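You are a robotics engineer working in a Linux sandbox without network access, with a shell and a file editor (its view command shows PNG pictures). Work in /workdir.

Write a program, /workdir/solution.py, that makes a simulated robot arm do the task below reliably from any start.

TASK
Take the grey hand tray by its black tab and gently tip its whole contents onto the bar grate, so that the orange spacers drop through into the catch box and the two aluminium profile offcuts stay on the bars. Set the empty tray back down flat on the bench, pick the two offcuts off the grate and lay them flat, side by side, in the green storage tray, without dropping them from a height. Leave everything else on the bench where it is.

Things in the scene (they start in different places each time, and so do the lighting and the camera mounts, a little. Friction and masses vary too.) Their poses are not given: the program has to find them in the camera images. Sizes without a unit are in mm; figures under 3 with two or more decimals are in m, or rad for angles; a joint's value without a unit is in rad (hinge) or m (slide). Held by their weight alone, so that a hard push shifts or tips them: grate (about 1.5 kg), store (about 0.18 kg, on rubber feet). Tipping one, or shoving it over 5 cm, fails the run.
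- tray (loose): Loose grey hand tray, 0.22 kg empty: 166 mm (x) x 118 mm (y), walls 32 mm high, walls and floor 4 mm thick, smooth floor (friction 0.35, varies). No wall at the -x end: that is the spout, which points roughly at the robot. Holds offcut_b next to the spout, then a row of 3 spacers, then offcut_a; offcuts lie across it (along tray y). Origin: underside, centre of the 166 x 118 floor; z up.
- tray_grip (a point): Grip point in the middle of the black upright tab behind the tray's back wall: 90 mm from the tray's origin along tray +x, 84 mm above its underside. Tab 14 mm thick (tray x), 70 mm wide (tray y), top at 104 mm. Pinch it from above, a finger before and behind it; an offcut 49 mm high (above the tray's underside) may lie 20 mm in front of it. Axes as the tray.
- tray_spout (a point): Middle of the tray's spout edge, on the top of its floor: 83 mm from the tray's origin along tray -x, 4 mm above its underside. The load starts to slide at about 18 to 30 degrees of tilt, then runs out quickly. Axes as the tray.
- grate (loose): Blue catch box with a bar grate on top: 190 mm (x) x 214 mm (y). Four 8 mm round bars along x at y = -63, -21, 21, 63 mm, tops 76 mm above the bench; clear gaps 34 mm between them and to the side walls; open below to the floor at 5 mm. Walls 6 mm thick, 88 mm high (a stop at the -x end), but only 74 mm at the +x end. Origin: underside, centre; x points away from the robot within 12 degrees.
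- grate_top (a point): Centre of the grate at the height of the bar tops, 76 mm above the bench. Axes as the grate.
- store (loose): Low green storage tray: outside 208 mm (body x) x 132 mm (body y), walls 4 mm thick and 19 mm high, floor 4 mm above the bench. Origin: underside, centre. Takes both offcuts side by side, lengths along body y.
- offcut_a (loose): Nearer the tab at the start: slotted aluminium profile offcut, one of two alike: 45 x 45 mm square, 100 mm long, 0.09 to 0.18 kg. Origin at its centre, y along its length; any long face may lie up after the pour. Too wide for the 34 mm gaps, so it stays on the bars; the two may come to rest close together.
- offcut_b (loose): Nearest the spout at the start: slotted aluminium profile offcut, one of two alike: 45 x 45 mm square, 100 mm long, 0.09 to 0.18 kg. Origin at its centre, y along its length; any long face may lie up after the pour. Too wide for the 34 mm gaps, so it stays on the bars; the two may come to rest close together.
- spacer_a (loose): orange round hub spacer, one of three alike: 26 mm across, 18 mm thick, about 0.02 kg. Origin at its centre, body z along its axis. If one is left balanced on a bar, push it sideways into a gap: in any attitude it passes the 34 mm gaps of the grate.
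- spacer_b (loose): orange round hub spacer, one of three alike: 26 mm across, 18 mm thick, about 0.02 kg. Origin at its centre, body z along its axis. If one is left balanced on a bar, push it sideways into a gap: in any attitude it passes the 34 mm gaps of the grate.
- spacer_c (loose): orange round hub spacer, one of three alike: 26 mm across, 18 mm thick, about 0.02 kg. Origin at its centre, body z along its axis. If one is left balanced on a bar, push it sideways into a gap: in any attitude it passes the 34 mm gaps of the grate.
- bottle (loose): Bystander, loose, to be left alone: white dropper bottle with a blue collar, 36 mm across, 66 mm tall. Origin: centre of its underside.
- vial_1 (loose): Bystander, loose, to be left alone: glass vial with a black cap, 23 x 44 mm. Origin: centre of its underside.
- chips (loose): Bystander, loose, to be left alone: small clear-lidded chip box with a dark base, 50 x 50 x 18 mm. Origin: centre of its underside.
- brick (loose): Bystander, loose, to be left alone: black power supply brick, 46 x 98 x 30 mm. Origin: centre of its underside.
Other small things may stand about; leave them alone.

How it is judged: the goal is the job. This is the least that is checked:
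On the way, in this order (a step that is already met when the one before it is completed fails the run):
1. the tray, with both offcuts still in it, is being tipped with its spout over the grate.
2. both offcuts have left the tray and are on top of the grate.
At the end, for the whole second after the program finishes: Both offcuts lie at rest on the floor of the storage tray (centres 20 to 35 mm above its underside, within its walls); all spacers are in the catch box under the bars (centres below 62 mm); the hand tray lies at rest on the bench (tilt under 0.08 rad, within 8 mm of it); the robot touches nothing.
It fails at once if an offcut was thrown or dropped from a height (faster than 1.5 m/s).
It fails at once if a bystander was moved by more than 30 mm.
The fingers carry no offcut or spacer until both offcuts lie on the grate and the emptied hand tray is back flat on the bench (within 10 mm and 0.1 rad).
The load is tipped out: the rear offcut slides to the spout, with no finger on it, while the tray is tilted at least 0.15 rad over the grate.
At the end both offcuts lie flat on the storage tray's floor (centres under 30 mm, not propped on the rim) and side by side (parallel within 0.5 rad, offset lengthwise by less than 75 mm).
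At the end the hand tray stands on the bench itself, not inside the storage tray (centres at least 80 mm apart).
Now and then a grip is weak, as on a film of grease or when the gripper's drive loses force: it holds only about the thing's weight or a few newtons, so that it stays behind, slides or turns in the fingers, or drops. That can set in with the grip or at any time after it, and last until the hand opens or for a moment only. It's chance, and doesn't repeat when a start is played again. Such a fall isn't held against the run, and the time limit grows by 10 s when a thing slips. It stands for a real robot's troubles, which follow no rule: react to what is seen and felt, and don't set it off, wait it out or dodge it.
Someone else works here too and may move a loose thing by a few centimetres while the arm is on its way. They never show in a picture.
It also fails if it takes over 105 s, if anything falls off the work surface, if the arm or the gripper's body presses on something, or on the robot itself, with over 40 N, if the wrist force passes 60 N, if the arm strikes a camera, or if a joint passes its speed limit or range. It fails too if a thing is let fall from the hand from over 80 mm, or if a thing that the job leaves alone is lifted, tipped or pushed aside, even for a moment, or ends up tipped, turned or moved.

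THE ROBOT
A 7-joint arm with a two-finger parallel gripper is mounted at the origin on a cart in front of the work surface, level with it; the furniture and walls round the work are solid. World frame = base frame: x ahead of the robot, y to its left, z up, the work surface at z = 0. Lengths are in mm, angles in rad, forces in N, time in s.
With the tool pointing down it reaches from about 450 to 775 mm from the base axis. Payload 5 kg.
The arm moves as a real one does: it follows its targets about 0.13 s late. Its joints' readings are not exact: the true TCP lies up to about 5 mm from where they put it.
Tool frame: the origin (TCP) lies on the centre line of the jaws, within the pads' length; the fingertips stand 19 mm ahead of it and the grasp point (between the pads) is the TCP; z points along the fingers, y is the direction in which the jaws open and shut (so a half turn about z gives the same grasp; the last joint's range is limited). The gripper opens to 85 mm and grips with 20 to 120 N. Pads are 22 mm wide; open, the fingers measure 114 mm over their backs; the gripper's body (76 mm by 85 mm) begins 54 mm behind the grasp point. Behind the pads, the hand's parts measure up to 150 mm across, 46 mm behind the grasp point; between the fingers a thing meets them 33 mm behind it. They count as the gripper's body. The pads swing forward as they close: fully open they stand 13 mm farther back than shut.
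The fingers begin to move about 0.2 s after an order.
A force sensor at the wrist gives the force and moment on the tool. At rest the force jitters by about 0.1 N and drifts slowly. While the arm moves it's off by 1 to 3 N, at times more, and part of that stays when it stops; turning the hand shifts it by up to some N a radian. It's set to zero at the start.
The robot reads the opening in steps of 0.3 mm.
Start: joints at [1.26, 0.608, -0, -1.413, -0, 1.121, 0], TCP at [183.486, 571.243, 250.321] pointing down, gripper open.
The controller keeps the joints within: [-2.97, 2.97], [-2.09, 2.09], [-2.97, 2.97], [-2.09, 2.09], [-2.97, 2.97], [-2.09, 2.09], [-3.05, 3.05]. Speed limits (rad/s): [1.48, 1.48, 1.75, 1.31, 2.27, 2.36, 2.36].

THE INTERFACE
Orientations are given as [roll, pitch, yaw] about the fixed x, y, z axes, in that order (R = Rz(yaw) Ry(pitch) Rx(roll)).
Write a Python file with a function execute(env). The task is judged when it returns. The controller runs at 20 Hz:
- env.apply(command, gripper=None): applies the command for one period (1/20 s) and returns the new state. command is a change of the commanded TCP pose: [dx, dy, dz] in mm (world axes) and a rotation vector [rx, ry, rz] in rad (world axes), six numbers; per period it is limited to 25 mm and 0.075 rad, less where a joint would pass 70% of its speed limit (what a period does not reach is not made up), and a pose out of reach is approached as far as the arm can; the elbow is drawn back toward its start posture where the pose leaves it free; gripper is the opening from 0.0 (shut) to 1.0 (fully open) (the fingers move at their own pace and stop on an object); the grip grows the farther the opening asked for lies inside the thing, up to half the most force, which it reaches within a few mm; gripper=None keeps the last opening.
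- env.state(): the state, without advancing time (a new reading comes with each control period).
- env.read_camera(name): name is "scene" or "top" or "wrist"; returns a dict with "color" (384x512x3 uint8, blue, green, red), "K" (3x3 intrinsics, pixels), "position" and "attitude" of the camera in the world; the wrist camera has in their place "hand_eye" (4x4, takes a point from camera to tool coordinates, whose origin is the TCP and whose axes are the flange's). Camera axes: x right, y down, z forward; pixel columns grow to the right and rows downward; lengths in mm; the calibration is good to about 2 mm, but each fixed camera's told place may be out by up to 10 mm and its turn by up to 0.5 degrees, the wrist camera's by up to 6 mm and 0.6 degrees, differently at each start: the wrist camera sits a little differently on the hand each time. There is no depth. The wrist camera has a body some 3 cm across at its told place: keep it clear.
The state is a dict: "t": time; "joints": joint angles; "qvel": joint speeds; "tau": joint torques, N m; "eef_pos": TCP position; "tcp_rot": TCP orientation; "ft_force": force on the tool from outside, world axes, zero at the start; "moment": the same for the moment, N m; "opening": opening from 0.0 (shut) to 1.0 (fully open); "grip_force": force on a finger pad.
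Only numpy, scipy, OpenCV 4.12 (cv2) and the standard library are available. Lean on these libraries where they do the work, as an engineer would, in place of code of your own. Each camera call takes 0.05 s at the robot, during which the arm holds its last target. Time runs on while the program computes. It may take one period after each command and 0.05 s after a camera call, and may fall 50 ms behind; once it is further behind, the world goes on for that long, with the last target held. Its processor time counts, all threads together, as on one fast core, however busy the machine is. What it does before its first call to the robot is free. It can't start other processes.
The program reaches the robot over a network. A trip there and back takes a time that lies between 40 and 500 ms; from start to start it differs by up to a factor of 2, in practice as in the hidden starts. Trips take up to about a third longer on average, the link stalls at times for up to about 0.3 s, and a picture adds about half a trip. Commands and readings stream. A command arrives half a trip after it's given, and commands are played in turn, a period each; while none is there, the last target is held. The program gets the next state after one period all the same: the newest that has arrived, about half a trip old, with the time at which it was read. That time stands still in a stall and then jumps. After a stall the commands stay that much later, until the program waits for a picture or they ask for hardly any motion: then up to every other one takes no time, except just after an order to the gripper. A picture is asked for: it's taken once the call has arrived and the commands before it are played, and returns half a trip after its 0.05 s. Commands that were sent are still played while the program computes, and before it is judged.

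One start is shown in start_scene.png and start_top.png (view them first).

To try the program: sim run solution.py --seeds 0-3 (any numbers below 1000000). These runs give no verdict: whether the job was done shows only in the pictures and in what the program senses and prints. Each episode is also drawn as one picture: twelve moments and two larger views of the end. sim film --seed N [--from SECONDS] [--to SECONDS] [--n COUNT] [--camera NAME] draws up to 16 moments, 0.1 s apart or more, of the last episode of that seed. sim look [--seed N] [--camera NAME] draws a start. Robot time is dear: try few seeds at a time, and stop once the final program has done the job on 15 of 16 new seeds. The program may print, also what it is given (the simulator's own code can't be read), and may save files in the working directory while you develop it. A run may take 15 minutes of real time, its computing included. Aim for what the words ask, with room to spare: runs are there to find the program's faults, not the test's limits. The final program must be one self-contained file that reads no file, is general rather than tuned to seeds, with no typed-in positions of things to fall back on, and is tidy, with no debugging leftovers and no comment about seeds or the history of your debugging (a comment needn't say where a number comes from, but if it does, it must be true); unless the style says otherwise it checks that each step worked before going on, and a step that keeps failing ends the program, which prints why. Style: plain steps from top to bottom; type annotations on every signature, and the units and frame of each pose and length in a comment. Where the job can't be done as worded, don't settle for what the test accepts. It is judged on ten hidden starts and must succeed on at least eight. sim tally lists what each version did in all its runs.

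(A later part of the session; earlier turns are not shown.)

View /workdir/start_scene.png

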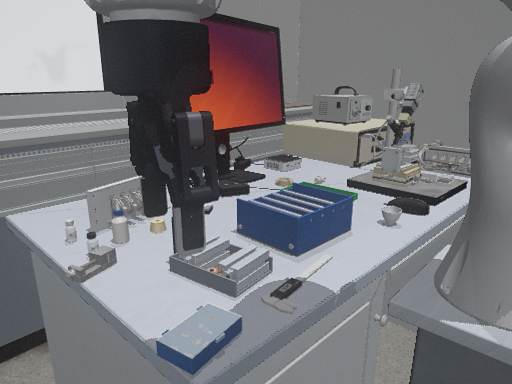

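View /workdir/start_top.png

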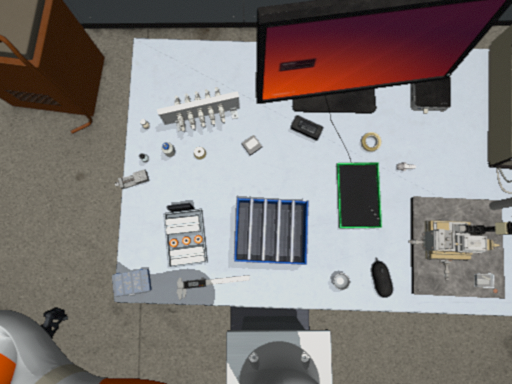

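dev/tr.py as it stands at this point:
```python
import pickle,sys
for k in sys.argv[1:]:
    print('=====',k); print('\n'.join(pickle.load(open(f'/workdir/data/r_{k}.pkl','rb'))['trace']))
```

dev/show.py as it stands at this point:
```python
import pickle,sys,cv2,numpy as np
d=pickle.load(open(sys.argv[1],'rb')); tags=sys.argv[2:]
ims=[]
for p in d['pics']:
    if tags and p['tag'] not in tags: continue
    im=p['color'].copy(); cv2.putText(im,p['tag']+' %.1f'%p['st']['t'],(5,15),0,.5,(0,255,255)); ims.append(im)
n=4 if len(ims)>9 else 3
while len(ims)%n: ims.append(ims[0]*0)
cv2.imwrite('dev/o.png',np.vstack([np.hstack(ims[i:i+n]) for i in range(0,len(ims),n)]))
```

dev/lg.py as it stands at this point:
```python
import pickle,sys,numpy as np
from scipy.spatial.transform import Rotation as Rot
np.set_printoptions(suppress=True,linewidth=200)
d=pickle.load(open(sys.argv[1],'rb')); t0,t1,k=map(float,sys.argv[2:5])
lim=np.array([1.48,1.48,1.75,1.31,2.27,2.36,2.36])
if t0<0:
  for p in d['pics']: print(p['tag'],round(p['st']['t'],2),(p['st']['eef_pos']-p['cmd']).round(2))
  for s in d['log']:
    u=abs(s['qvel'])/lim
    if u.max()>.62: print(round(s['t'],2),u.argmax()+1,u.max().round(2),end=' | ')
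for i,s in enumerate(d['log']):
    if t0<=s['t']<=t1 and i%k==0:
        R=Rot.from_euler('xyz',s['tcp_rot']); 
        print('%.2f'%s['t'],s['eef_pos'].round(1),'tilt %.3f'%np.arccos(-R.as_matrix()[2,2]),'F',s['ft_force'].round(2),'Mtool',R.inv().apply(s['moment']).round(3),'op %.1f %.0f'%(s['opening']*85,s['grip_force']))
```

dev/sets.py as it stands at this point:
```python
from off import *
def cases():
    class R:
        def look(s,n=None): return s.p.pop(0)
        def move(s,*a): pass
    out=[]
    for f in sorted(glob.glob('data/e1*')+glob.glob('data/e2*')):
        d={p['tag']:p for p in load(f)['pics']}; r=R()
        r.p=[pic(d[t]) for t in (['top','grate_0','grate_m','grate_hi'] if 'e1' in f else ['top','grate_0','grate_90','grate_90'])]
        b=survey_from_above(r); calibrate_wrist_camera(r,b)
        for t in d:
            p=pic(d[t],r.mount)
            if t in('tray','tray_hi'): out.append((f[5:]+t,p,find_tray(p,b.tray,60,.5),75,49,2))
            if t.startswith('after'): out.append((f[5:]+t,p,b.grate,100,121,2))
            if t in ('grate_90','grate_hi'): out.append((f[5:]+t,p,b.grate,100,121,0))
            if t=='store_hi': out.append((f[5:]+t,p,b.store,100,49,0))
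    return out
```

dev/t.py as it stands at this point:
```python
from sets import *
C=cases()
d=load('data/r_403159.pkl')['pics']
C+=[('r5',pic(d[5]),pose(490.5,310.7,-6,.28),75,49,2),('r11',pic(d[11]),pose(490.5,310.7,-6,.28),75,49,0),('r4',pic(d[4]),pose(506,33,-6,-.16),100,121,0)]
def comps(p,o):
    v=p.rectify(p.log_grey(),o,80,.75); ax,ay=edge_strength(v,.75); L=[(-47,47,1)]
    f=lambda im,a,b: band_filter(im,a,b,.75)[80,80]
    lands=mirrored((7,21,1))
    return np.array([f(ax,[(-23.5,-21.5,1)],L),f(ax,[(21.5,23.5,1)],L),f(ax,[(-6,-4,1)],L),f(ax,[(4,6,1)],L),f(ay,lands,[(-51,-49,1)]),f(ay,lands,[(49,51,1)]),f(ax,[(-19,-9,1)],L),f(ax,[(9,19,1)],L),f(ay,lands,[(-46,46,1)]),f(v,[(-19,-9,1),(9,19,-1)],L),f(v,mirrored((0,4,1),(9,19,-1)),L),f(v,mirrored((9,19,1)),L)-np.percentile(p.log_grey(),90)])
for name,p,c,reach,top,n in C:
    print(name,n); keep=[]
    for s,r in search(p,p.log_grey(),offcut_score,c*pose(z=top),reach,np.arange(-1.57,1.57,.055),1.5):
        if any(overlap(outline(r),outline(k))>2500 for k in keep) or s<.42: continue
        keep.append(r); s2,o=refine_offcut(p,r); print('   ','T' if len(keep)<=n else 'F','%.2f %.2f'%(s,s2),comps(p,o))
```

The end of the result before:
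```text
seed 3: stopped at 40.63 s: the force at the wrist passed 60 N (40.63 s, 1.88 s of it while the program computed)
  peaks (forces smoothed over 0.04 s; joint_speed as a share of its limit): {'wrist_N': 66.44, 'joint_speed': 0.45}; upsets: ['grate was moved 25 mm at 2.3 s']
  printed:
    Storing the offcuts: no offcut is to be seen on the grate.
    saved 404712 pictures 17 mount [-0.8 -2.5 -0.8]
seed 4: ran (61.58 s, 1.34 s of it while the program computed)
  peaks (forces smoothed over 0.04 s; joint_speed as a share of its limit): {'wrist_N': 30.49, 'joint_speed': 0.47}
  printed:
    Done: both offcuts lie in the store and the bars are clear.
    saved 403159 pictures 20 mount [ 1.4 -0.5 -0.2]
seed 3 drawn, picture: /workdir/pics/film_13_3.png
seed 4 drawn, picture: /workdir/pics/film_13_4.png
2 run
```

```bash
cd /workdir; python3 dev/tr.py 404712 403159; python3 dev/show.py data/r_404712.pkl; cp dev/o.png dev/o2.png;  python3 dev/show.py data/r_403159.pkl
```

View /workdir/dev/o2.png

View /workdir/dev/o.png

```text
===== 404712
   0.1 survey_from_above -> [(467.6 272.9 0.0 0.28) (454.5 8.7 0.0 0.04) (499.3 -247.3 0.0 -0.08)]
   3.7 fit_box -> [(441.3 41.2 1.2 0.04) n=194]
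   5.1 fit_box -> [(441.6 39.7 1.1 0.04) n=177]
   6.5 fit_box -> [(442.9 38.3 0.8 0.04) n=147]
   6.6 calibrate_wrist_camera -> None
   8.2 rim_score -> 0.77
   8.2 find_tray -> (478.8 285.4 0.9 0.29)
   8.2 weakest_edge -> 0.33
   8.2 refine_offcut -> (424.5 270.7 49.9 0.28)
   8.2 weakest_edge -> 0.37
   8.2 refine_offcut -> (518.2 297.6 49.9 0.30)
   8.2 spacers_in_tray -> [-10.1  -0.9]
   8.2 inspect_tray -> [2 True]
   9.4 rim_score -> 0.56
   9.4 find_tray -> (479.0 284.8 0.9 0.28)
  11.1 spacers_in_tray -> [-9.6 -0.1]
  12.1 spacers_in_tray -> [-9.6 -0.3]
  13.0 pick_up_tray -> None
  15.6 spacers_in_tray -> [-9.7 -0.2]
  15.7 fit_box -> [(441.9 41.2 0.9 0.04) n=66]
  19.2 spacers_in_tray -> [-69.4  50.7]
  24.8 pour -> None
  29.1 put_tray_down -> None
  30.8 rim_score -> 0.76
  30.8 find_tray -> (478.3 284.5 0.9 0.29)
  30.8 spacers_in_tray -> None
  30.8 inspect_tray -> [0 False]
  32.4 fit_box -> [(444.0 40.8 0.9 0.04) n=161]
  32.5 weakest_edge -> 0.10
  32.5 refine_offcut -> None
  32.5 weakest_edge -> 0.10
  32.5 refine_offcut -> None
  32.6 weakest_edge -> 0.02
  32.6 refine_offcut -> None
  32.6 weakest_edge -> 0.07
  32.6 refine_offcut -> None
  32.7 weakest_edge -> 0.10
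  32.7 refine_offcut -> None
  32.7 weakest_edge -> 0.10
  32.7 refine_offcut -> None
  32.7 weakest_edge -> 0.12
  32.7 refine_offcut -> None
  32.7 weakest_edge -> 0.04
  32.7 refine_offcut -> None
  32.7 offcuts_on_grate -> []
  34.4 fit_box -> [(501.9 -237.3 0.9 -0.08) n=159]
  34.6 weakest_edge -> -0.00
  34.6 refine_offcut -> None
  34.6 inspect_store -> []
  36.2 weakest_edge -> -0.01
  36.2 refine_offcut -> None
  36.2 weakest_edge -> -0.00
  36.2 refine_offcut -> None
  36.2 offcuts_astray -> []
  37.7 fit_box -> [(444.1 41.1 0.9 0.04) n=161]
  37.8 weakest_edge -> 0.10
  37.8 refine_offcut -> None
  37.8 weakest_edge -> 0.11
  37.8 refine_offcut -> None
  37.9 weakest_edge -> 0.10
  37.9 refine_offcut -> None
  37.9 weakest_edge -> 0.13
  37.9 refine_offcut -> (376.7 39.1 121.9 0.03)
  37.9 weakest_edge -> 0.16
  37.9 refine_offcut -> (498.8 52.1 121.9 0.04)
  37.9 offcuts_on_grate -> [(376.7 39.1 121.9 0.03) (498.8 52.1 121.9 0.04)]
  39.9 weakest_edge -> 0.20
  39.9 refine_offcut -> (377.4 38.3 121.9 0.03)
===== 403159
   0.2 survey_from_above -> [(472.6 307.7 0.0 0.26) (496.4 34.6 0.0 -0.18) (533.3 -235.7 0.0 -0.08)]
   3.6 fit_box -> [(506.5 34.1 -6.0 -0.16) n=195]
   5.2 fit_box -> [(506.5 32.9 -5.7 -0.16) n=188]
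   6.8 fit_box -> [(507.3 31.8 -5.4 -0.16) n=185]
   6.8 calibrate_wrist_camera -> None
   8.4 rim_score -> 0.80
   8.4 find_tray -> (490.5 310.7 -6.1 0.28)
   8.5 weakest_edge -> 0.59
   8.5 refine_offcut -> (528.7 324.4 42.9 0.26)
   8.5 weakest_edge -> 0.26
   8.5 refine_offcut -> (437.6 299.4 42.9 0.27)
   8.5 spacers_in_tray -> [-9.9 -1.6]
   8.5 inspect_tray -> [2 True]
   9.8 rim_score -> 0.58
   9.8 find_tray -> (491.1 311.1 -6.1 0.26)
  11.6 spacers_in_tray -> [-8.3 -1. ]
  12.7 spacers_in_tray -> [-8.1 -0.9]
  13.6 pick_up_tray -> None
  16.6 spacers_in_tray -> [-8.1 -0.7]
  16.7 fit_box -> [(506.2 33.2 -6.1 -0.16) n=67]
  20.4 spacers_in_tray -> None
  25.9 pour -> None
  30.9 put_tray_down -> None
  32.7 rim_score -> 0.83
  32.7 find_tray -> (490.2 308.9 -6.1 0.29)
  32.7 weakest_edge -> -0.01
  32.7 refine_offcut -> None
  32.7 weakest_edge -> -0.01
  32.7 refine_offcut -> None
  32.7 spacers_in_tray -> None
  32.7 inspect_tray -> [0 False]
  34.6 fit_box -> [(508.4 33.7 -6.1 -0.16) n=158]
  34.7 weakest_edge -> 0.47
  34.7 refine_offcut -> (519.4 31.5 114.9 -0.15)
  34.7 weakest_edge -> 0.43
  34.7 refine_offcut -> (442.1 46.4 114.9 -0.16)
  34.7 offcuts_on_grate -> [(519.4 31.5 114.9 -0.15) (442.1 46.4 114.9 -0.16)]
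  36.0 weakest_edge -> 0.42
  36.0 refine_offcut -> (520.1 30.6 114.9 -0.14)
  38.2 pick_up_offcut -> (0.0 0.0 -9.0 1.57)
  40.5 fit_box -> [(548.0 -240.5 -3.8 -0.07) n=138]
  43.6 lay_in_store -> None
  45.3 fit_box -> [(547.8 -240.4 -3.8 -0.07) n=166]
  45.5 weakest_edge -> 0.63
  45.5 refine_offcut -> (586.1 -241.3 45.2 -0.07)
  45.5 inspect_store -> []
  47.2 fit_box -> [(508.5 33.8 -6.1 -0.16) n=157]
  47.3 weakest_edge -> 0.44
  47.3 refine_offcut -> (442.2 46.5 114.9 -0.16)
  47.3 refine_offcut -> None
  47.3 refine_offcut -> None
  47.3 offcuts_on_grate -> [(442.2 46.5 114.9 -0.16)]
  48.8 weakest_edge -> 0.52
  48.8 refine_offcut -> (443.7 46.2 114.9 -0.16)
  51.0 pick_up_offcut -> (0.0 0.0 -9.0 1.57)
  53.2 fit_box -> [(548.5 -240.3 -4.2 -0.07) n=140]
  53.3 weakest_edge -> 0.48
  53.3 refine_offcut -> (587.5 -240.9 44.8 -0.06)
  56.5 lay_in_store -> None
  58.2 fit_box -> [(548.1 -240.5 -4.2 -0.07) n=166]
  58.4 weakest_edge -> 0.63
  58.4 refine_offcut -> (586.4 -241.5 44.8 -0.06)
  58.4 weakest_edge -> 0.48
  58.4 refine_offcut -> (511.5 -237.4 44.8 -0.06)
  58.4 inspect_store -> []
  60.1 fit_box -> [(508.4 33.9 -6.1 -0.16) n=181]
  60.1 clear_bars -> None
```

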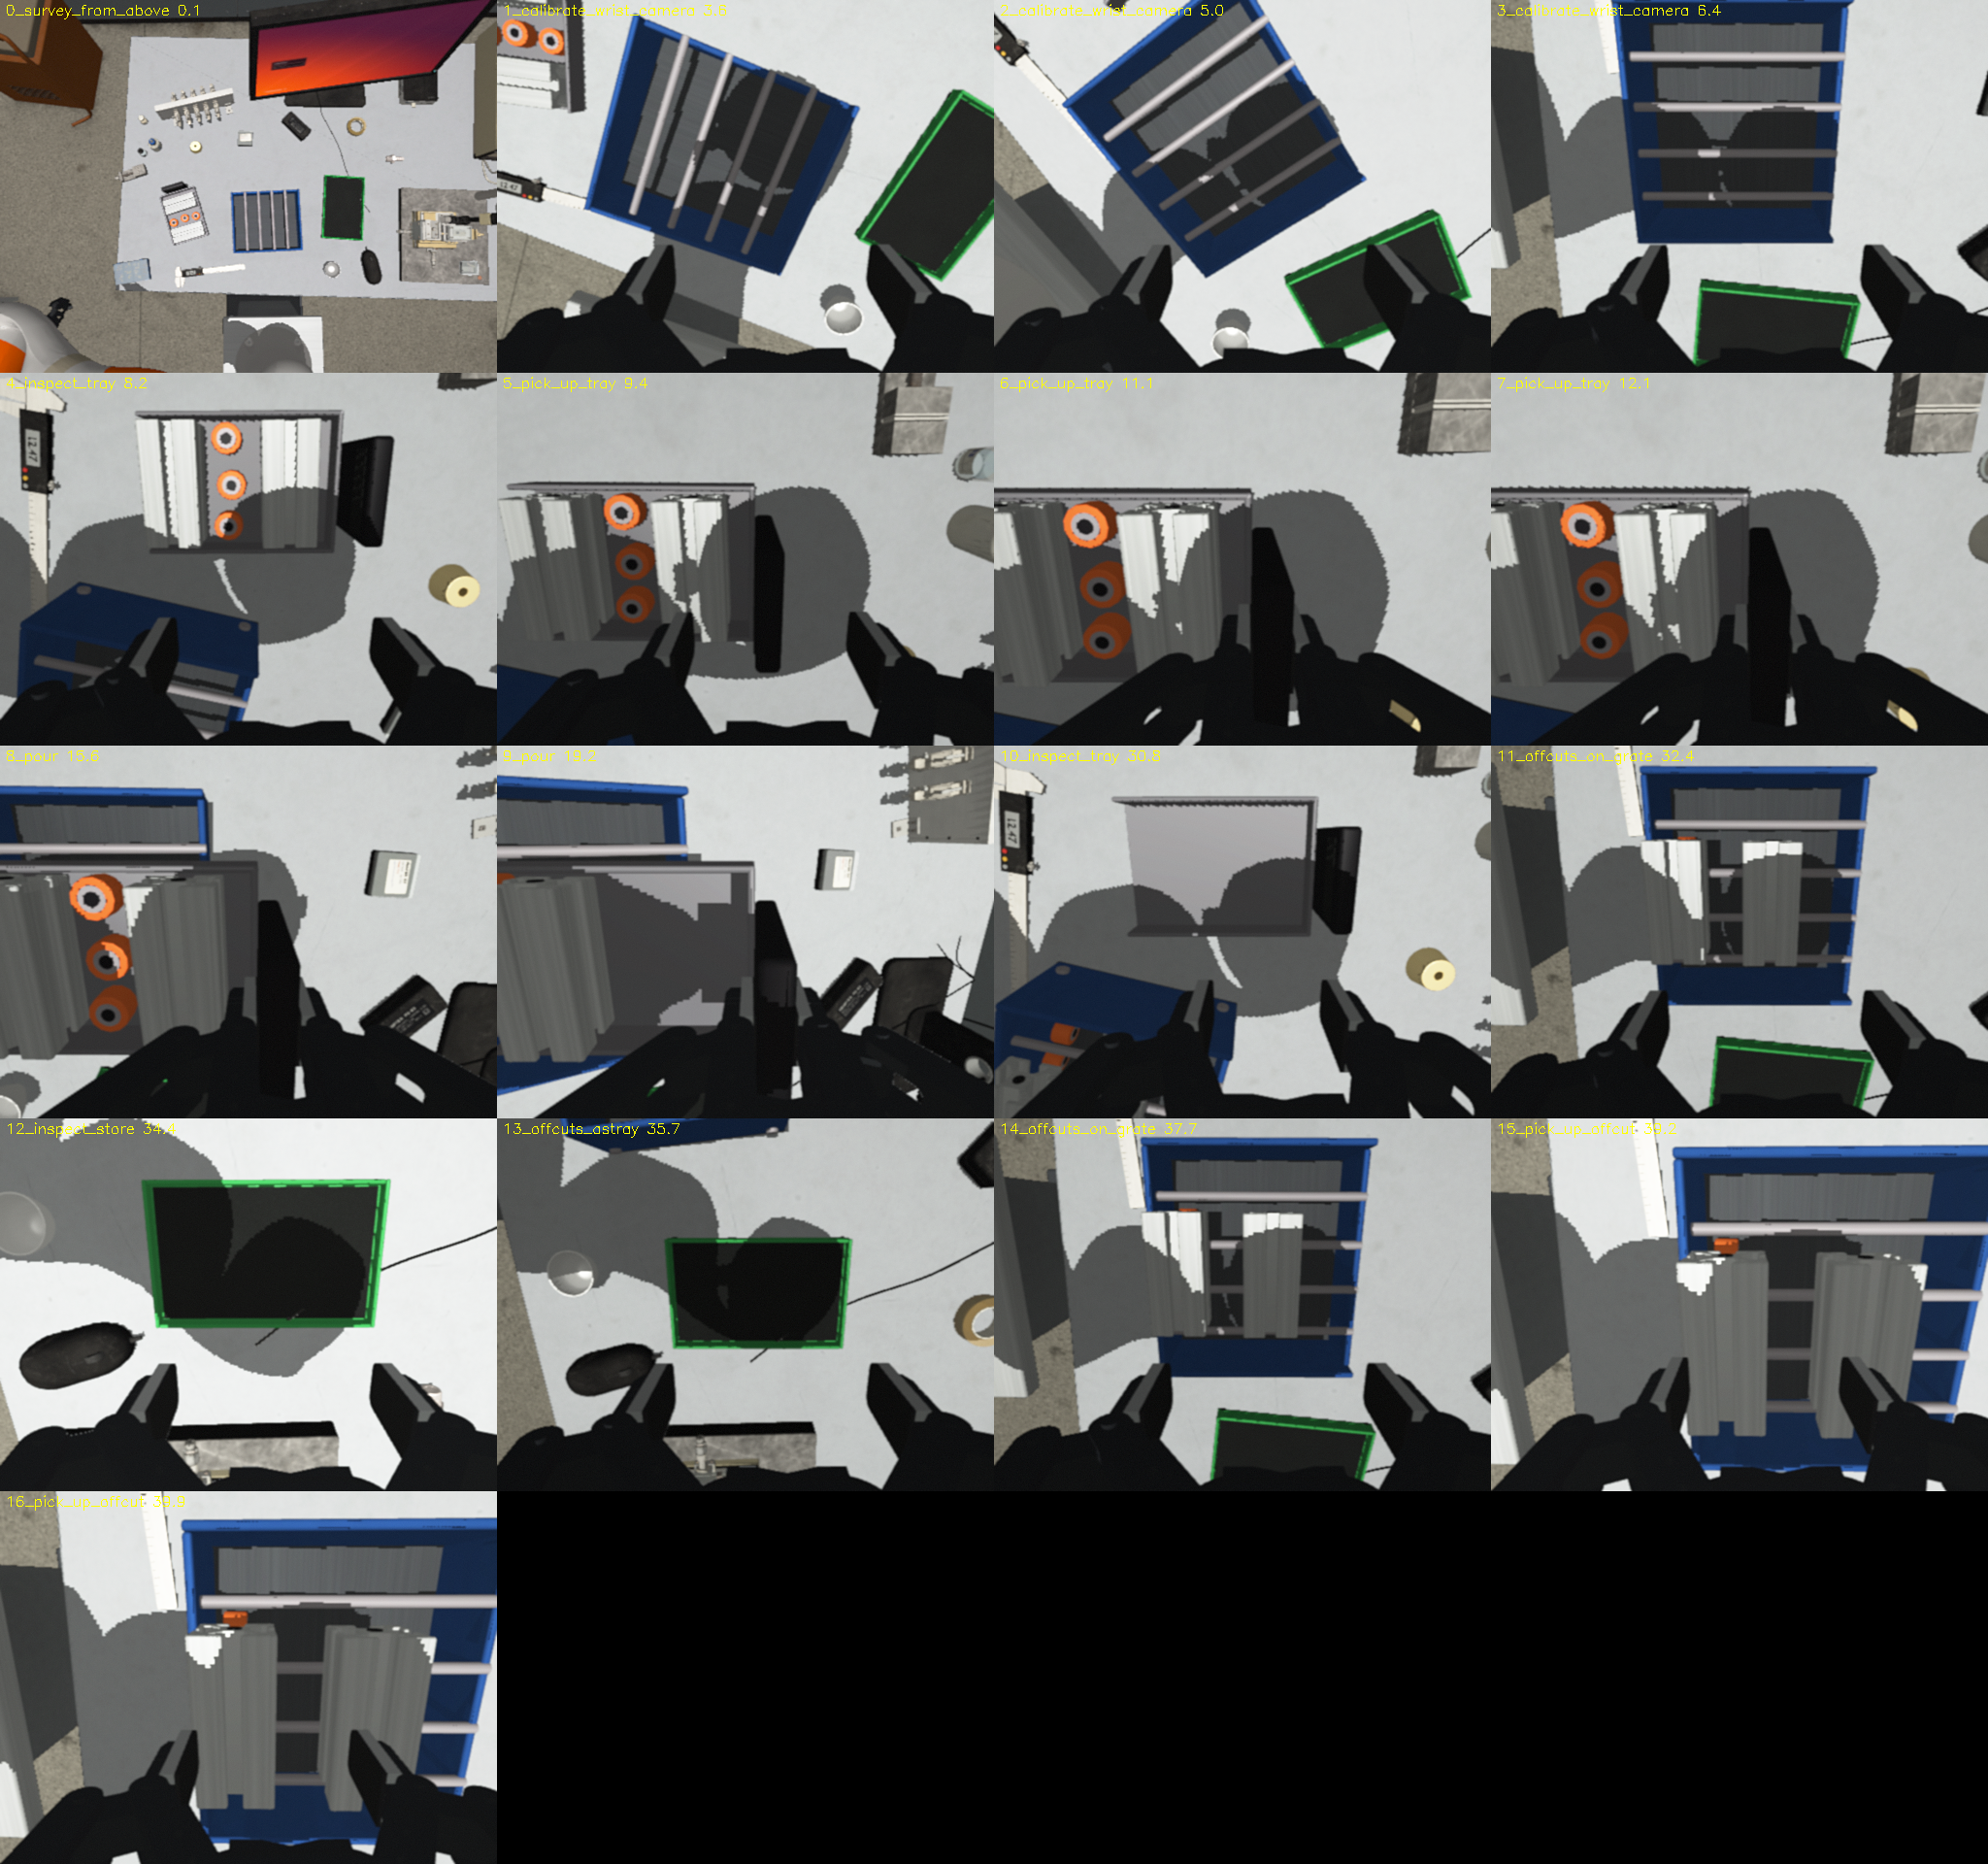

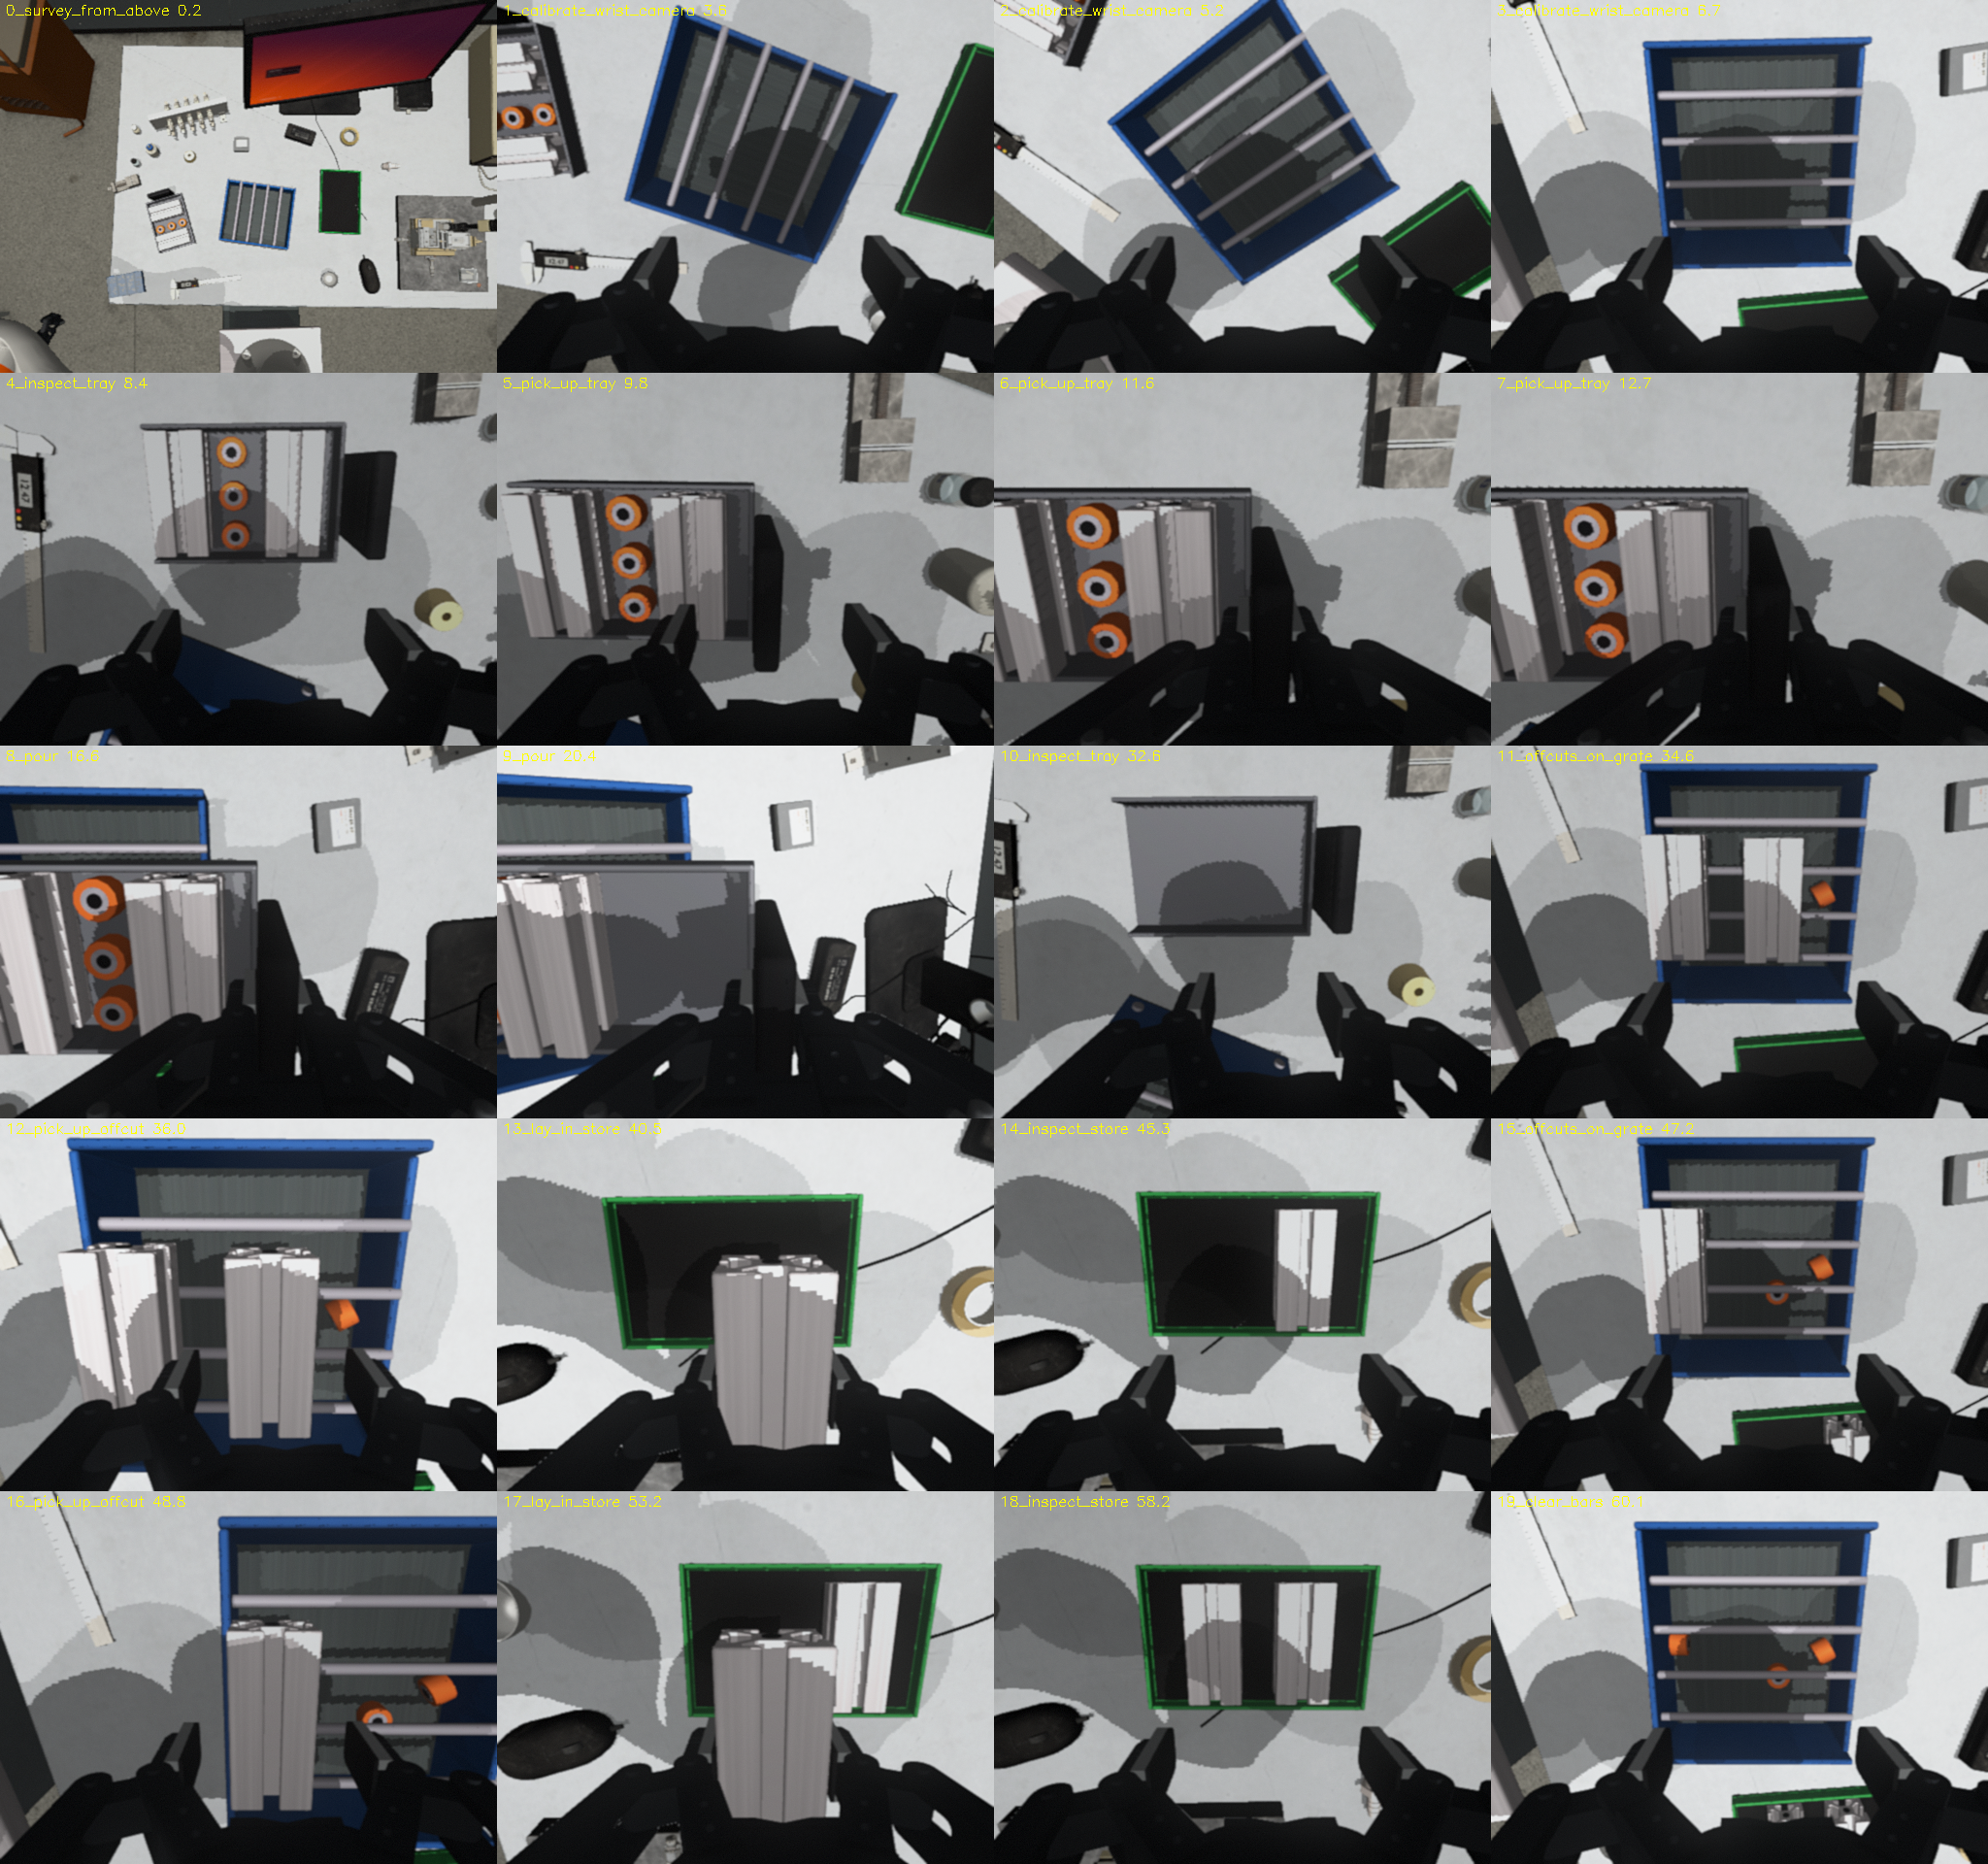

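```bash
cd /workdir; cat > dev/pk.py <<'E'
import pickle,sys,numpy as np
np.set_printoptions(suppress=True,linewidth=200)
d=pickle.load(open(f'data/r_{sys.argv[1]}.pkl','rb')); thr=float(sys.argv[2]); L=d['log']
F=np.array([np.linalg.norm(s['ft_force']) for s in L]); m=np.convolve(F>thr,np.ones(7),'same')>0
for s,k in zip(L,m):
    if k: print('%.2f'%s['t'],s['tag'],s['eef_pos'].round(1),s['ft_force'].round(1),'op %.1f cmd %.2f grip %.0f'%(s['opening']*85,s['g']*85,s['grip_force']))
E
python3 dev/pk.py 403159 8.5; python3 dev/lg.py data/r_403159.pkl 29.5 31 3;  python3 dev/lg.py data/r_403159.pkl 41.5 43.7 3
cat > dev/t.py <<'E'
from sets import *
C=cases()
for k in ('403159','404712'):
  for p in load(f'data/r_{k}.pkl')['pics']:
    b=p['bench']; t=p['tag']
    if 'offcuts_on_grate' in t or 'clear_bars' in t: C.append((k+t,pic(p),Pose.from_matrix(b['grate']),100,121,9))
    if 'pick_up_offcut' in t: C.append((k+t,pic(p),Pose.from_matrix(b['grate']),100,121,9))
    if 'inspect_store' in t or 'lay_in' in t or 'astray' in t: C.append((k+t,pic(p),Pose.from_matrix(b['store']),100,49,9))
    if 'inspect_tray' in t: C.append((k+t,pic(p),Pose.from_matrix(b['tray']),85,49,9))
Picture.log_grey=lambda s: np.log(np.minimum(np.minimum(s.color[...,0],s.color[...,1]),s.color[...,2])*0+s.color[...,2]*.7+s.color[...,1]*.3+10)
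def es(view,scale,c=.05):
    across_x = np.abs(cv2.blur(cv2.Scharr(view, -1, 1, 0), (1, int(20 / scale) | 1))) / 16
    across_y = np.abs(cv2.blur(cv2.Scharr(view, -1, 0, 1), (int(9 / scale) | 1, 1))) / 16
    return across_x / (across_x + c), across_y / (across_y + c)
S.edge_strength=es
def comps(p,o):
    v=p.rectify(p.log_grey(),o,80,.75); ax,ay=es(v,.75); L=[(-47,47,1)]
    f=lambda im,a,b: band_filter(im,a,b,.75)[80,80]
    lands=mirrored((7,21,1))
    return np.array([f(ax,[(-23.5,-21.5,1)],L),f(ax,[(21.5,23.5,1)],L),max(f(ax,[(-6,-4,1)],L),f(ax,[(4,6,1)],L)),f(ay,lands,[(-51,-49,1)]),f(ay,lands,[(49,51,1)]),max(f(ax,[(-19,-9,1)],L),f(ax,[(9,19,1)],L))])
for name,p,c,reach,top,n in C:
    print(name,n); keep=[]
    for s,r in search(p,p.log_grey(),offcut_score,c*pose(z=top),reach,np.arange(-1.4,1.4,.055),1.5):
        if any(overlap(outline(r),outline(k))>500 for k in keep) or s<.40: continue
        keep.append(r); s2,o=search(p,p.log_grey(),offcut_score,r,4,np.linspace(-.04,.04,9),.75)[0]; k=comps(p,o); q=np.sort(k[:5])-k[5]
        print('     %.2f %.2f'%(s,s2),k,q[:2],fmt(c.inv()*o))
E
python3 dev/t.py
```

```text
50.11 pick_up_offcut [443.7  46.3 106. ] [ 0.5  0.1 -0.1] op 66.5 cmd 0.00 grip 0
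50.16 pick_up_offcut [443.7  46.2 105.9] [ 0.6  0.1 -0. ] op 59.7 cmd 0.00 grip 0
50.21 pick_up_offcut [443.7  46.2 105.9] [ 0.5 -0.   0.2] op 52.3 cmd 0.00 grip 0
50.25 pick_up_offcut [443.4  46.3 105.9] [-22.7   3.5  38.6] op 46.1 cmd 0.00 grip 20
50.28 pick_up_offcut [444.2  46.3 106.4] [-1.7 -0.7 25.6] op 44.0 cmd 0.00 grip 74
50.34 pick_up_offcut [444.2  46.3 106.4] [ 1.7 -0.7 24.1] op 44.0 cmd 0.00 grip 72
50.38 pick_up_offcut [444.3  46.3 106.4] [ 1.5 -0.6 24.3] op 44.0 cmd 0.00 grip 72
50.46 pick_up_offcut [444.2  46.3 106.4] [ 1.4 -0.5 25.3] op 44.0 cmd 0.00 grip 72
50.50 pick_up_offcut [444.2  46.3 106.4] [ 1.3 -0.6 25.1] op 44.0 cmd 0.00 grip 72
50.56 pick_up_offcut [444.2  46.3 106.5] [ 1.6 -0.2 17.6] op 44.6 cmd 0.00 grip 38
50.58 pick_up_offcut [444.1  46.3 106.6] [ 1.4  0.3 10.8] op 44.6 cmd 0.00 grip 33
50.62 pick_up_offcut [443.8  46.3 107. ] [ 0.2  0.4 -3. ] op 44.6 cmd 0.00 grip 25
50.70 pick_up_offcut [443.5  46.2 109.8] [ 0.2 -0.1 -2.7] op 44.6 cmd 0.00 grip 25
50.76 pick_up_offcut [443.5  46.2 114. ] [ 0.7 -0.4 -2.1] op 44.6 cmd 0.00 grip 25
29.60 [576.9 335.7 109.2] tilt 0.000 F [ 0.31  0.06 -2.16] Mtool [-0.108  0.003 -0.005] op 13.9 13
29.75 [576.9 335.7 104.5] tilt 0.000 F [ 0.62 -0.48 -2.1 ] Mtool [-0.132 -0.002  0.   ] op 13.9 13
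29.89 [576.9 335.7  97.9] tilt 0.000 F [ 0.77 -0.68 -1.43] Mtool [-0.12  -0.013  0.002] op 13.9 13
30.05 [576.9 335.7  89.9] tilt 0.000 F [ 0.64 -0.08 -2.05] Mtool [-0.12  -0.002 -0.008] op 13.9 13
30.19 [576.8 335.7  83.7] tilt 0.000 F [ 0.73  0.07 -2.28] Mtool [-0.116  0.003 -0.001] op 13.9 13
30.34 [576.8 335.7  79.9] tilt 0.000 F [ 0.48  0.54 -3.08] Mtool [-0.134  0.01  -0.004] op 13.9 13
30.50 [576.8 335.7  78.9] tilt 0.000 F [ 0.63  0.36 -2.67] Mtool [-0.12   0.006 -0.011] op 13.9 13
30.65 [576.9 335.7  78.9] tilt 0.000 F [ 0.69  0.56 -0.23] Mtool [-0.011  0.003 -0.019] op 18.6 0
30.80 [576.9 335.7  78.9] tilt 0.000 F [ 0.75  0.61 -0.29] Mtool [-0.035  0.01  -0.006] op 40.8 0
30.94 [576.9 335.7  78.9] tilt 0.000 F [ 0.75  0.43 -0.48] Mtool [-0.023  0.011 -0.02 ] op 50.0 0
41.58 [ 586.  -243.2  121. ] tilt 0.000 F [ 0.61 -0.16 -0.25] Mtool [-0.021 -0.022 -0.005] op 44.0 61
41.73 [ 586.  -243.2  101.7] tilt 0.000 F [ 0.28  1.03 -1.14] Mtool [-0.027 -0.014 -0.013] op 44.0 61
41.88 [ 585.9 -243.1   83.8] tilt 0.000 F [ 0.24  0.3  -1.77] Mtool [-0.024 -0.007 -0.004] op 44.3 37
42.03 [ 585.8 -243.    71.6] tilt 0.001 F [ 0.03  0.19 -2.42] Mtool [-0.017 -0.005 -0.002] op 44.3 37
42.17 [ 585.8 -243.1   69.4] tilt 0.000 F [ 0.36  0.14 -1.48] Mtool [-0.014 -0.016  0.006] op 44.3 37
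42.33 [ 585.9 -243.1   69.1] tilt 0.000 F [ 0.42  0.04 -0.75] Mtool [-0.027 -0.007 -0.008] op 44.6 26
42.48 [ 585.9 -243.1   67.1] tilt 0.000 F [ 0.63  0.07 -1.09] Mtool [-0.034 -0.008 -0.   ] op 44.6 12
42.61 [ 585.9 -243.1   63.1] tilt 0.000 F [ 0.21 -0.76 -1.23] Mtool [-0.032 -0.018 -0.001] op 44.6 12
42.78 [ 585.9 -243.1   54.9] tilt 0.000 F [ 1.02  0.03 -2.16] Mtool [-0.028  0.007 -0.002] op 44.6 12
42.93 [ 585.9 -243.1   47.4] tilt 0.000 F [ 0.5   0.02 -1.33] Mtool [-0.028 -0.007 -0.008] op 44.6 12
43.08 [ 585.9 -243.1   41.4] tilt 0.000 F [ 0.51  0.6  -1.85] Mtool [-0.026 -0.005  0.003] op 44.6 12
43.23 [ 585.9 -243.1   37.9] tilt 0.000 F [ 0.1   0.14 -2.48] Mtool [-0.011  0.007  0.011] op 44.6 12
43.36 [ 585.9 -243.1   37.2] tilt 0.000 F [ 0.14  0.18 -2.2 ] Mtool [-0.008  0.005 -0.006] op 44.6 12
43.52 [ 585.9 -243.1   37.2] tilt 0.000 F [ 0.28  0.21 -0.08] Mtool [-0.012  0.005 -0.007] op 50.5 0
43.68 [ 586.  -243.1   37.2] tilt 0.000 F [ 0.4   0.3  -0.22] Mtool [-0.006  0.001  0.005] op 59.1 0
e1_377572.pkltray_hi 2
     0.85 0.87 [0.83 0.75 0.82 0.84 0.89 0.11] [0.65 0.72] (-54.0 -0.9 49.0 0.01)
     0.83 0.86 [0.9  0.87 0.83 0.76 0.86 0.11] [0.65 0.72] (44.3 -2.4 49.0 0.01)
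e1_377572.pklgrate_hi 0
     0.42 0.39 [0.69 0.81 0.84 0.91 0.86 0.14] [0.55 0.66] (52.7 7.6 121.0 0.00)
e1_377572.pklstore_hi 0
     0.47 0.45 [0.89 0.11 0.12 0.84 0.76 0.12] [-0.02 -0.  ] (-51.6 6.5 49.0 0.00)
     0.46 0.44 [0.1  0.75 0.13 0.89 0.76 0.12] [-0.03  0.01] (71.0 7.4 49.0 0.01)
e1_400149.pkltray_hi 2
     0.67 0.69 [0.82 0.71 0.73 0.82 0.69 0.16] [0.53 0.55] (40.5 0.5 49.0 0.00)
     0.60 0.61 [0.44 0.79 0.73 0.71 0.75 0.16] [0.28 0.55] (-56.9 -2.5 49.0 0.01)
e1_400149.pklgrate_hi 0
e1_400149.pklstore_hi 0
e2_389927.pklgrate_90 0
     0.41 0.38 [0.18 0.76 0.57 0.5  0.47 0.14] [0.05 0.33] (-79.5 47.9 121.0 0.02)
e2_389927.pkltray 2
     0.78 0.83 [0.89 0.86 0.85 0.86 0.89 0.2 ] [0.65 0.66] (41.2 1.2 49.0 -0.00)
     0.75 0.74 [0.5  0.92 0.88 0.88 0.85 0.19] [0.3  0.66] (-53.2 1.3 49.0 -0.02)
e2_389927.pklafter 2
     0.74 0.78 [0.8  0.91 0.88 0.89 0.78 0.21] [0.58 0.59] (-74.9 -3.3 121.0 0.34)
     0.73 0.75 [0.9  0.82 0.85 0.83 0.74 0.23] [0.5  0.59] (-24.5 52.5 121.0 1.06)
e2_389927.pklafter_b 2
     0.80 0.83 [0.93 0.89 0.87 0.92 0.79 0.21] [0.59 0.66] (-74.6 -4.0 121.0 0.35)
     0.72 0.73 [0.92 0.84 0.86 0.88 0.61 0.23] [0.38 0.61] (-23.2 51.8 121.0 1.05)
e2_389927.pklafter_a 2
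     0.77 0.77 [0.75 0.91 0.89 0.91 0.72 0.21] [0.52 0.54] (-75.6 -3.6 121.0 0.34)
     0.74 0.75 [0.93 0.81 0.86 0.87 0.66 0.24] [0.42 0.58] (-24.9 51.8 121.0 1.06)
e2_400149.pklgrate_90 0
e2_400149.pkltray 2
     0.61 0.65 [0.81 0.7  0.61 0.87 0.78 0.27] [0.34 0.43] (39.8 1.2 49.0 -0.01)
     0.55 0.56 [0.58 0.73 0.63 0.76 0.63 0.24] [0.34 0.38] (-56.3 -0.8 49.0 -0.03)
     0.41 0.44 [0.67 0.71 0.45 0.74 0.81 0.29] [0.16 0.38] (-5.8 8.4 49.0 -0.01)
e2_400149.pklafter 2
     0.73 0.70 [0.63 0.71 0.63 0.81 0.79 0.15] [0.48 0.49] (-67.6 -1.3 121.0 -0.02)
     0.68 0.67 [0.73 0.74 0.56 0.77 0.81 0.18] [0.38 0.55] (-7.3 0.8 121.0 0.31)
e2_400149.pklafter_b 2
     0.73 0.73 [0.6  0.71 0.6  0.87 0.87 0.13] [0.47 0.47] (-67.6 -1.3 121.0 -0.01)
     0.66 0.68 [0.83 0.85 0.77 0.84 0.76 0.21] [0.55 0.55] (-6.4 0.3 121.0 0.31)
e2_400149.pklafter_a 2
     0.73 0.68 [0.64 0.72 0.61 0.72 0.8  0.14] [0.47 0.5 ] (-7.3 0.8 121.0 0.30)
     0.63 0.68 [0.79 0.8  0.82 0.69 0.82 0.28] [0.41 0.51] (-68.3 -1.3 121.0 0.00)
4031594_inspect_tray 9
     0.80 0.83 [0.9  0.85 0.73 0.88 0.85 0.11] [0.62 0.74] (58.5 1.0 49.0 -0.00)
     0.74 0.76 [0.42 0.9  0.85 0.86 0.88 0.11] [0.31 0.74] (-36.0 1.2 49.0 0.02)
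40315910_inspect_tray 9
     0.56 0.53 [0.81 0.09 0.18 0.89 0.79 0.11] [-0.02  0.07] (-45.2 4.6 49.0 0.01)
     0.43 0.42 [0.1  0.81 0.16 0.78 0.81 0.13] [-0.03  0.03] (47.8 5.9 49.0 -0.00)
40315911_offcuts_on_grate 9
     0.72 0.77 [0.9  0.9  0.67 0.87 0.82 0.18] [0.49 0.64] (13.5 0.4 121.0 0.01)
     0.69 0.74 [0.75 0.88 0.82 0.82 0.89 0.24] [0.51 0.58] (-65.2 3.1 121.0 -0.01)
40315912_pick_up_offcut 9
     0.74 0.75 [0.89 0.9  0.68 0.87 0.64 0.19] [0.45 0.48] (12.0 -1.1 121.0 0.01)
40315913_lay_in_store 9
     0.42 0.40 [0.25 0.75 0.6  0.03 0.76 0.14] [-0.1   0.11] (34.2 -39.5 49.0 0.01)
40315914_inspect_store 9
     0.81 0.86 [0.87 0.94 0.83 0.86 0.93 0.15] [0.68 0.71] (38.3 2.1 49.0 0.00)
     0.45 0.47 [0.63 0.13 0.09 0.93 0.84 0.1 ] [-0.02  0.02] (-53.2 -99.9 49.0 -0.01)
40315915_offcuts_on_grate 9
     0.69 0.72 [0.69 0.87 0.82 0.79 0.9  0.22] [0.47 0.57] (-67.5 2.4 121.0 -0.01)
     0.42 0.41 [0.74 0.28 0.2  0.83 0.91 0.18] [0.02 0.11] (-16.3 8.6 121.0 0.00)
40315916_pick_up_offcut 9
     0.74 0.78 [0.92 0.89 0.77 0.89 0.71 0.21] [0.5  0.56] (-66.0 1.6 121.0 0.00)
40315917_lay_in_store 9
     0.85 0.86 [0.66 0.94 0.86 0.88 0.92 0.1 ] [0.56 0.75] (39.0 1.9 49.0 0.02)
     0.45 0.45 [0.17 0.74 0.65 0.06 0.82 0.13] [-0.07  0.04] (-42.1 -45.5 49.0 0.01)
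40315918_inspect_store 9
     0.80 0.85 [0.87 0.94 0.84 0.89 0.89 0.15] [0.68 0.71] (38.2 1.1 49.0 0.01)
     0.75 0.81 [0.94 0.89 0.67 0.88 0.91 0.18] [0.49 0.7 ] (-37.5 0.4 49.0 0.01)
40315919_clear_bars 9
4047124_inspect_tray 9
     0.74 0.75 [0.59 0.92 0.9  0.81 0.91 0.19] [0.4  0.62] (-41.8 10.0 49.0 -0.01)
     0.67 0.69 [0.81 0.78 0.56 0.76 0.9  0.19] [0.37 0.57] (55.2 9.9 49.0 0.02)
40471210_inspect_tray 9
40471211_offcuts_on_grate 9
     0.66 0.68 [0.86 0.87 0.33 0.89 0.8  0.21] [0.12 0.59] (12.0 -1.9 121.0 0.01)
     0.52 0.54 [0.4  0.85 0.57 0.83 0.83 0.29] [0.11 0.29] (-65.3 -0.6 121.0 -0.01)
     0.47 0.51 [0.79 0.89 0.34 0.87 0.92 0.3 ] [0.05 0.49] (58.0 8.3 121.0 -0.03)
40471212_inspect_store 9
     0.53 0.53 [0.63 0.12 0.13 0.92 0.88 0.12] [-0.    0.01] (-57.2 -94.8 49.0 0.02)
40471213_offcuts_astray 9
     0.51 0.53 [0.67 0.04 0.05 0.9  0.8  0.05] [-0.01 -0.  ] (-75.5 -103.5 49.0 0.04)
     0.44 0.45 [0.04 0.17 0.04 0.93 0.88 0.05] [-0.01 -0.  ] (-30.4 -102.7 49.0 0.04)
     0.44 0.44 [0.08 0.09 0.05 0.94 0.89 0.05] [-0.    0.03] (46.7 -102.4 49.0 -0.04)
40471214_offcuts_on_grate 9
     0.65 0.66 [0.88 0.84 0.37 0.78 0.89 0.22] [0.15 0.56] (9.8 -0.4 121.0 -0.00)
     0.53 0.56 [0.46 0.82 0.61 0.85 0.83 0.28] [0.18 0.33] (-66.8 0.3 121.0 -0.00)
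     0.51 0.53 [0.86 0.91 0.47 0.87 0.93 0.26] [0.21 0.6 ] (55.7 9.1 121.0 -0.02)
40471215_pick_up_offcut 9
     0.54 0.49 [0.86 0.01 0.04 0.68 0.9  0.04] [-0.03  0.  ] (84.4 13.6 121.0 -0.02)
     0.53 0.50 [0.59 0.9  0.52 0.85 0.45 0.29] [0.16 0.23] (-66.8 -0.6 121.0 -0.01)
40471216_pick_up_offcut 9
     0.54 0.49 [0.86 0.01 0.04 0.69 0.9  0.04] [-0.03  0.  ] (84.4 13.6 121.0 -0.02)
     0.53 0.50 [0.61 0.9  0.52 0.81 0.48 0.29] [0.18 0.23] (-66.8 -0.6 121.0 -0.01)
```

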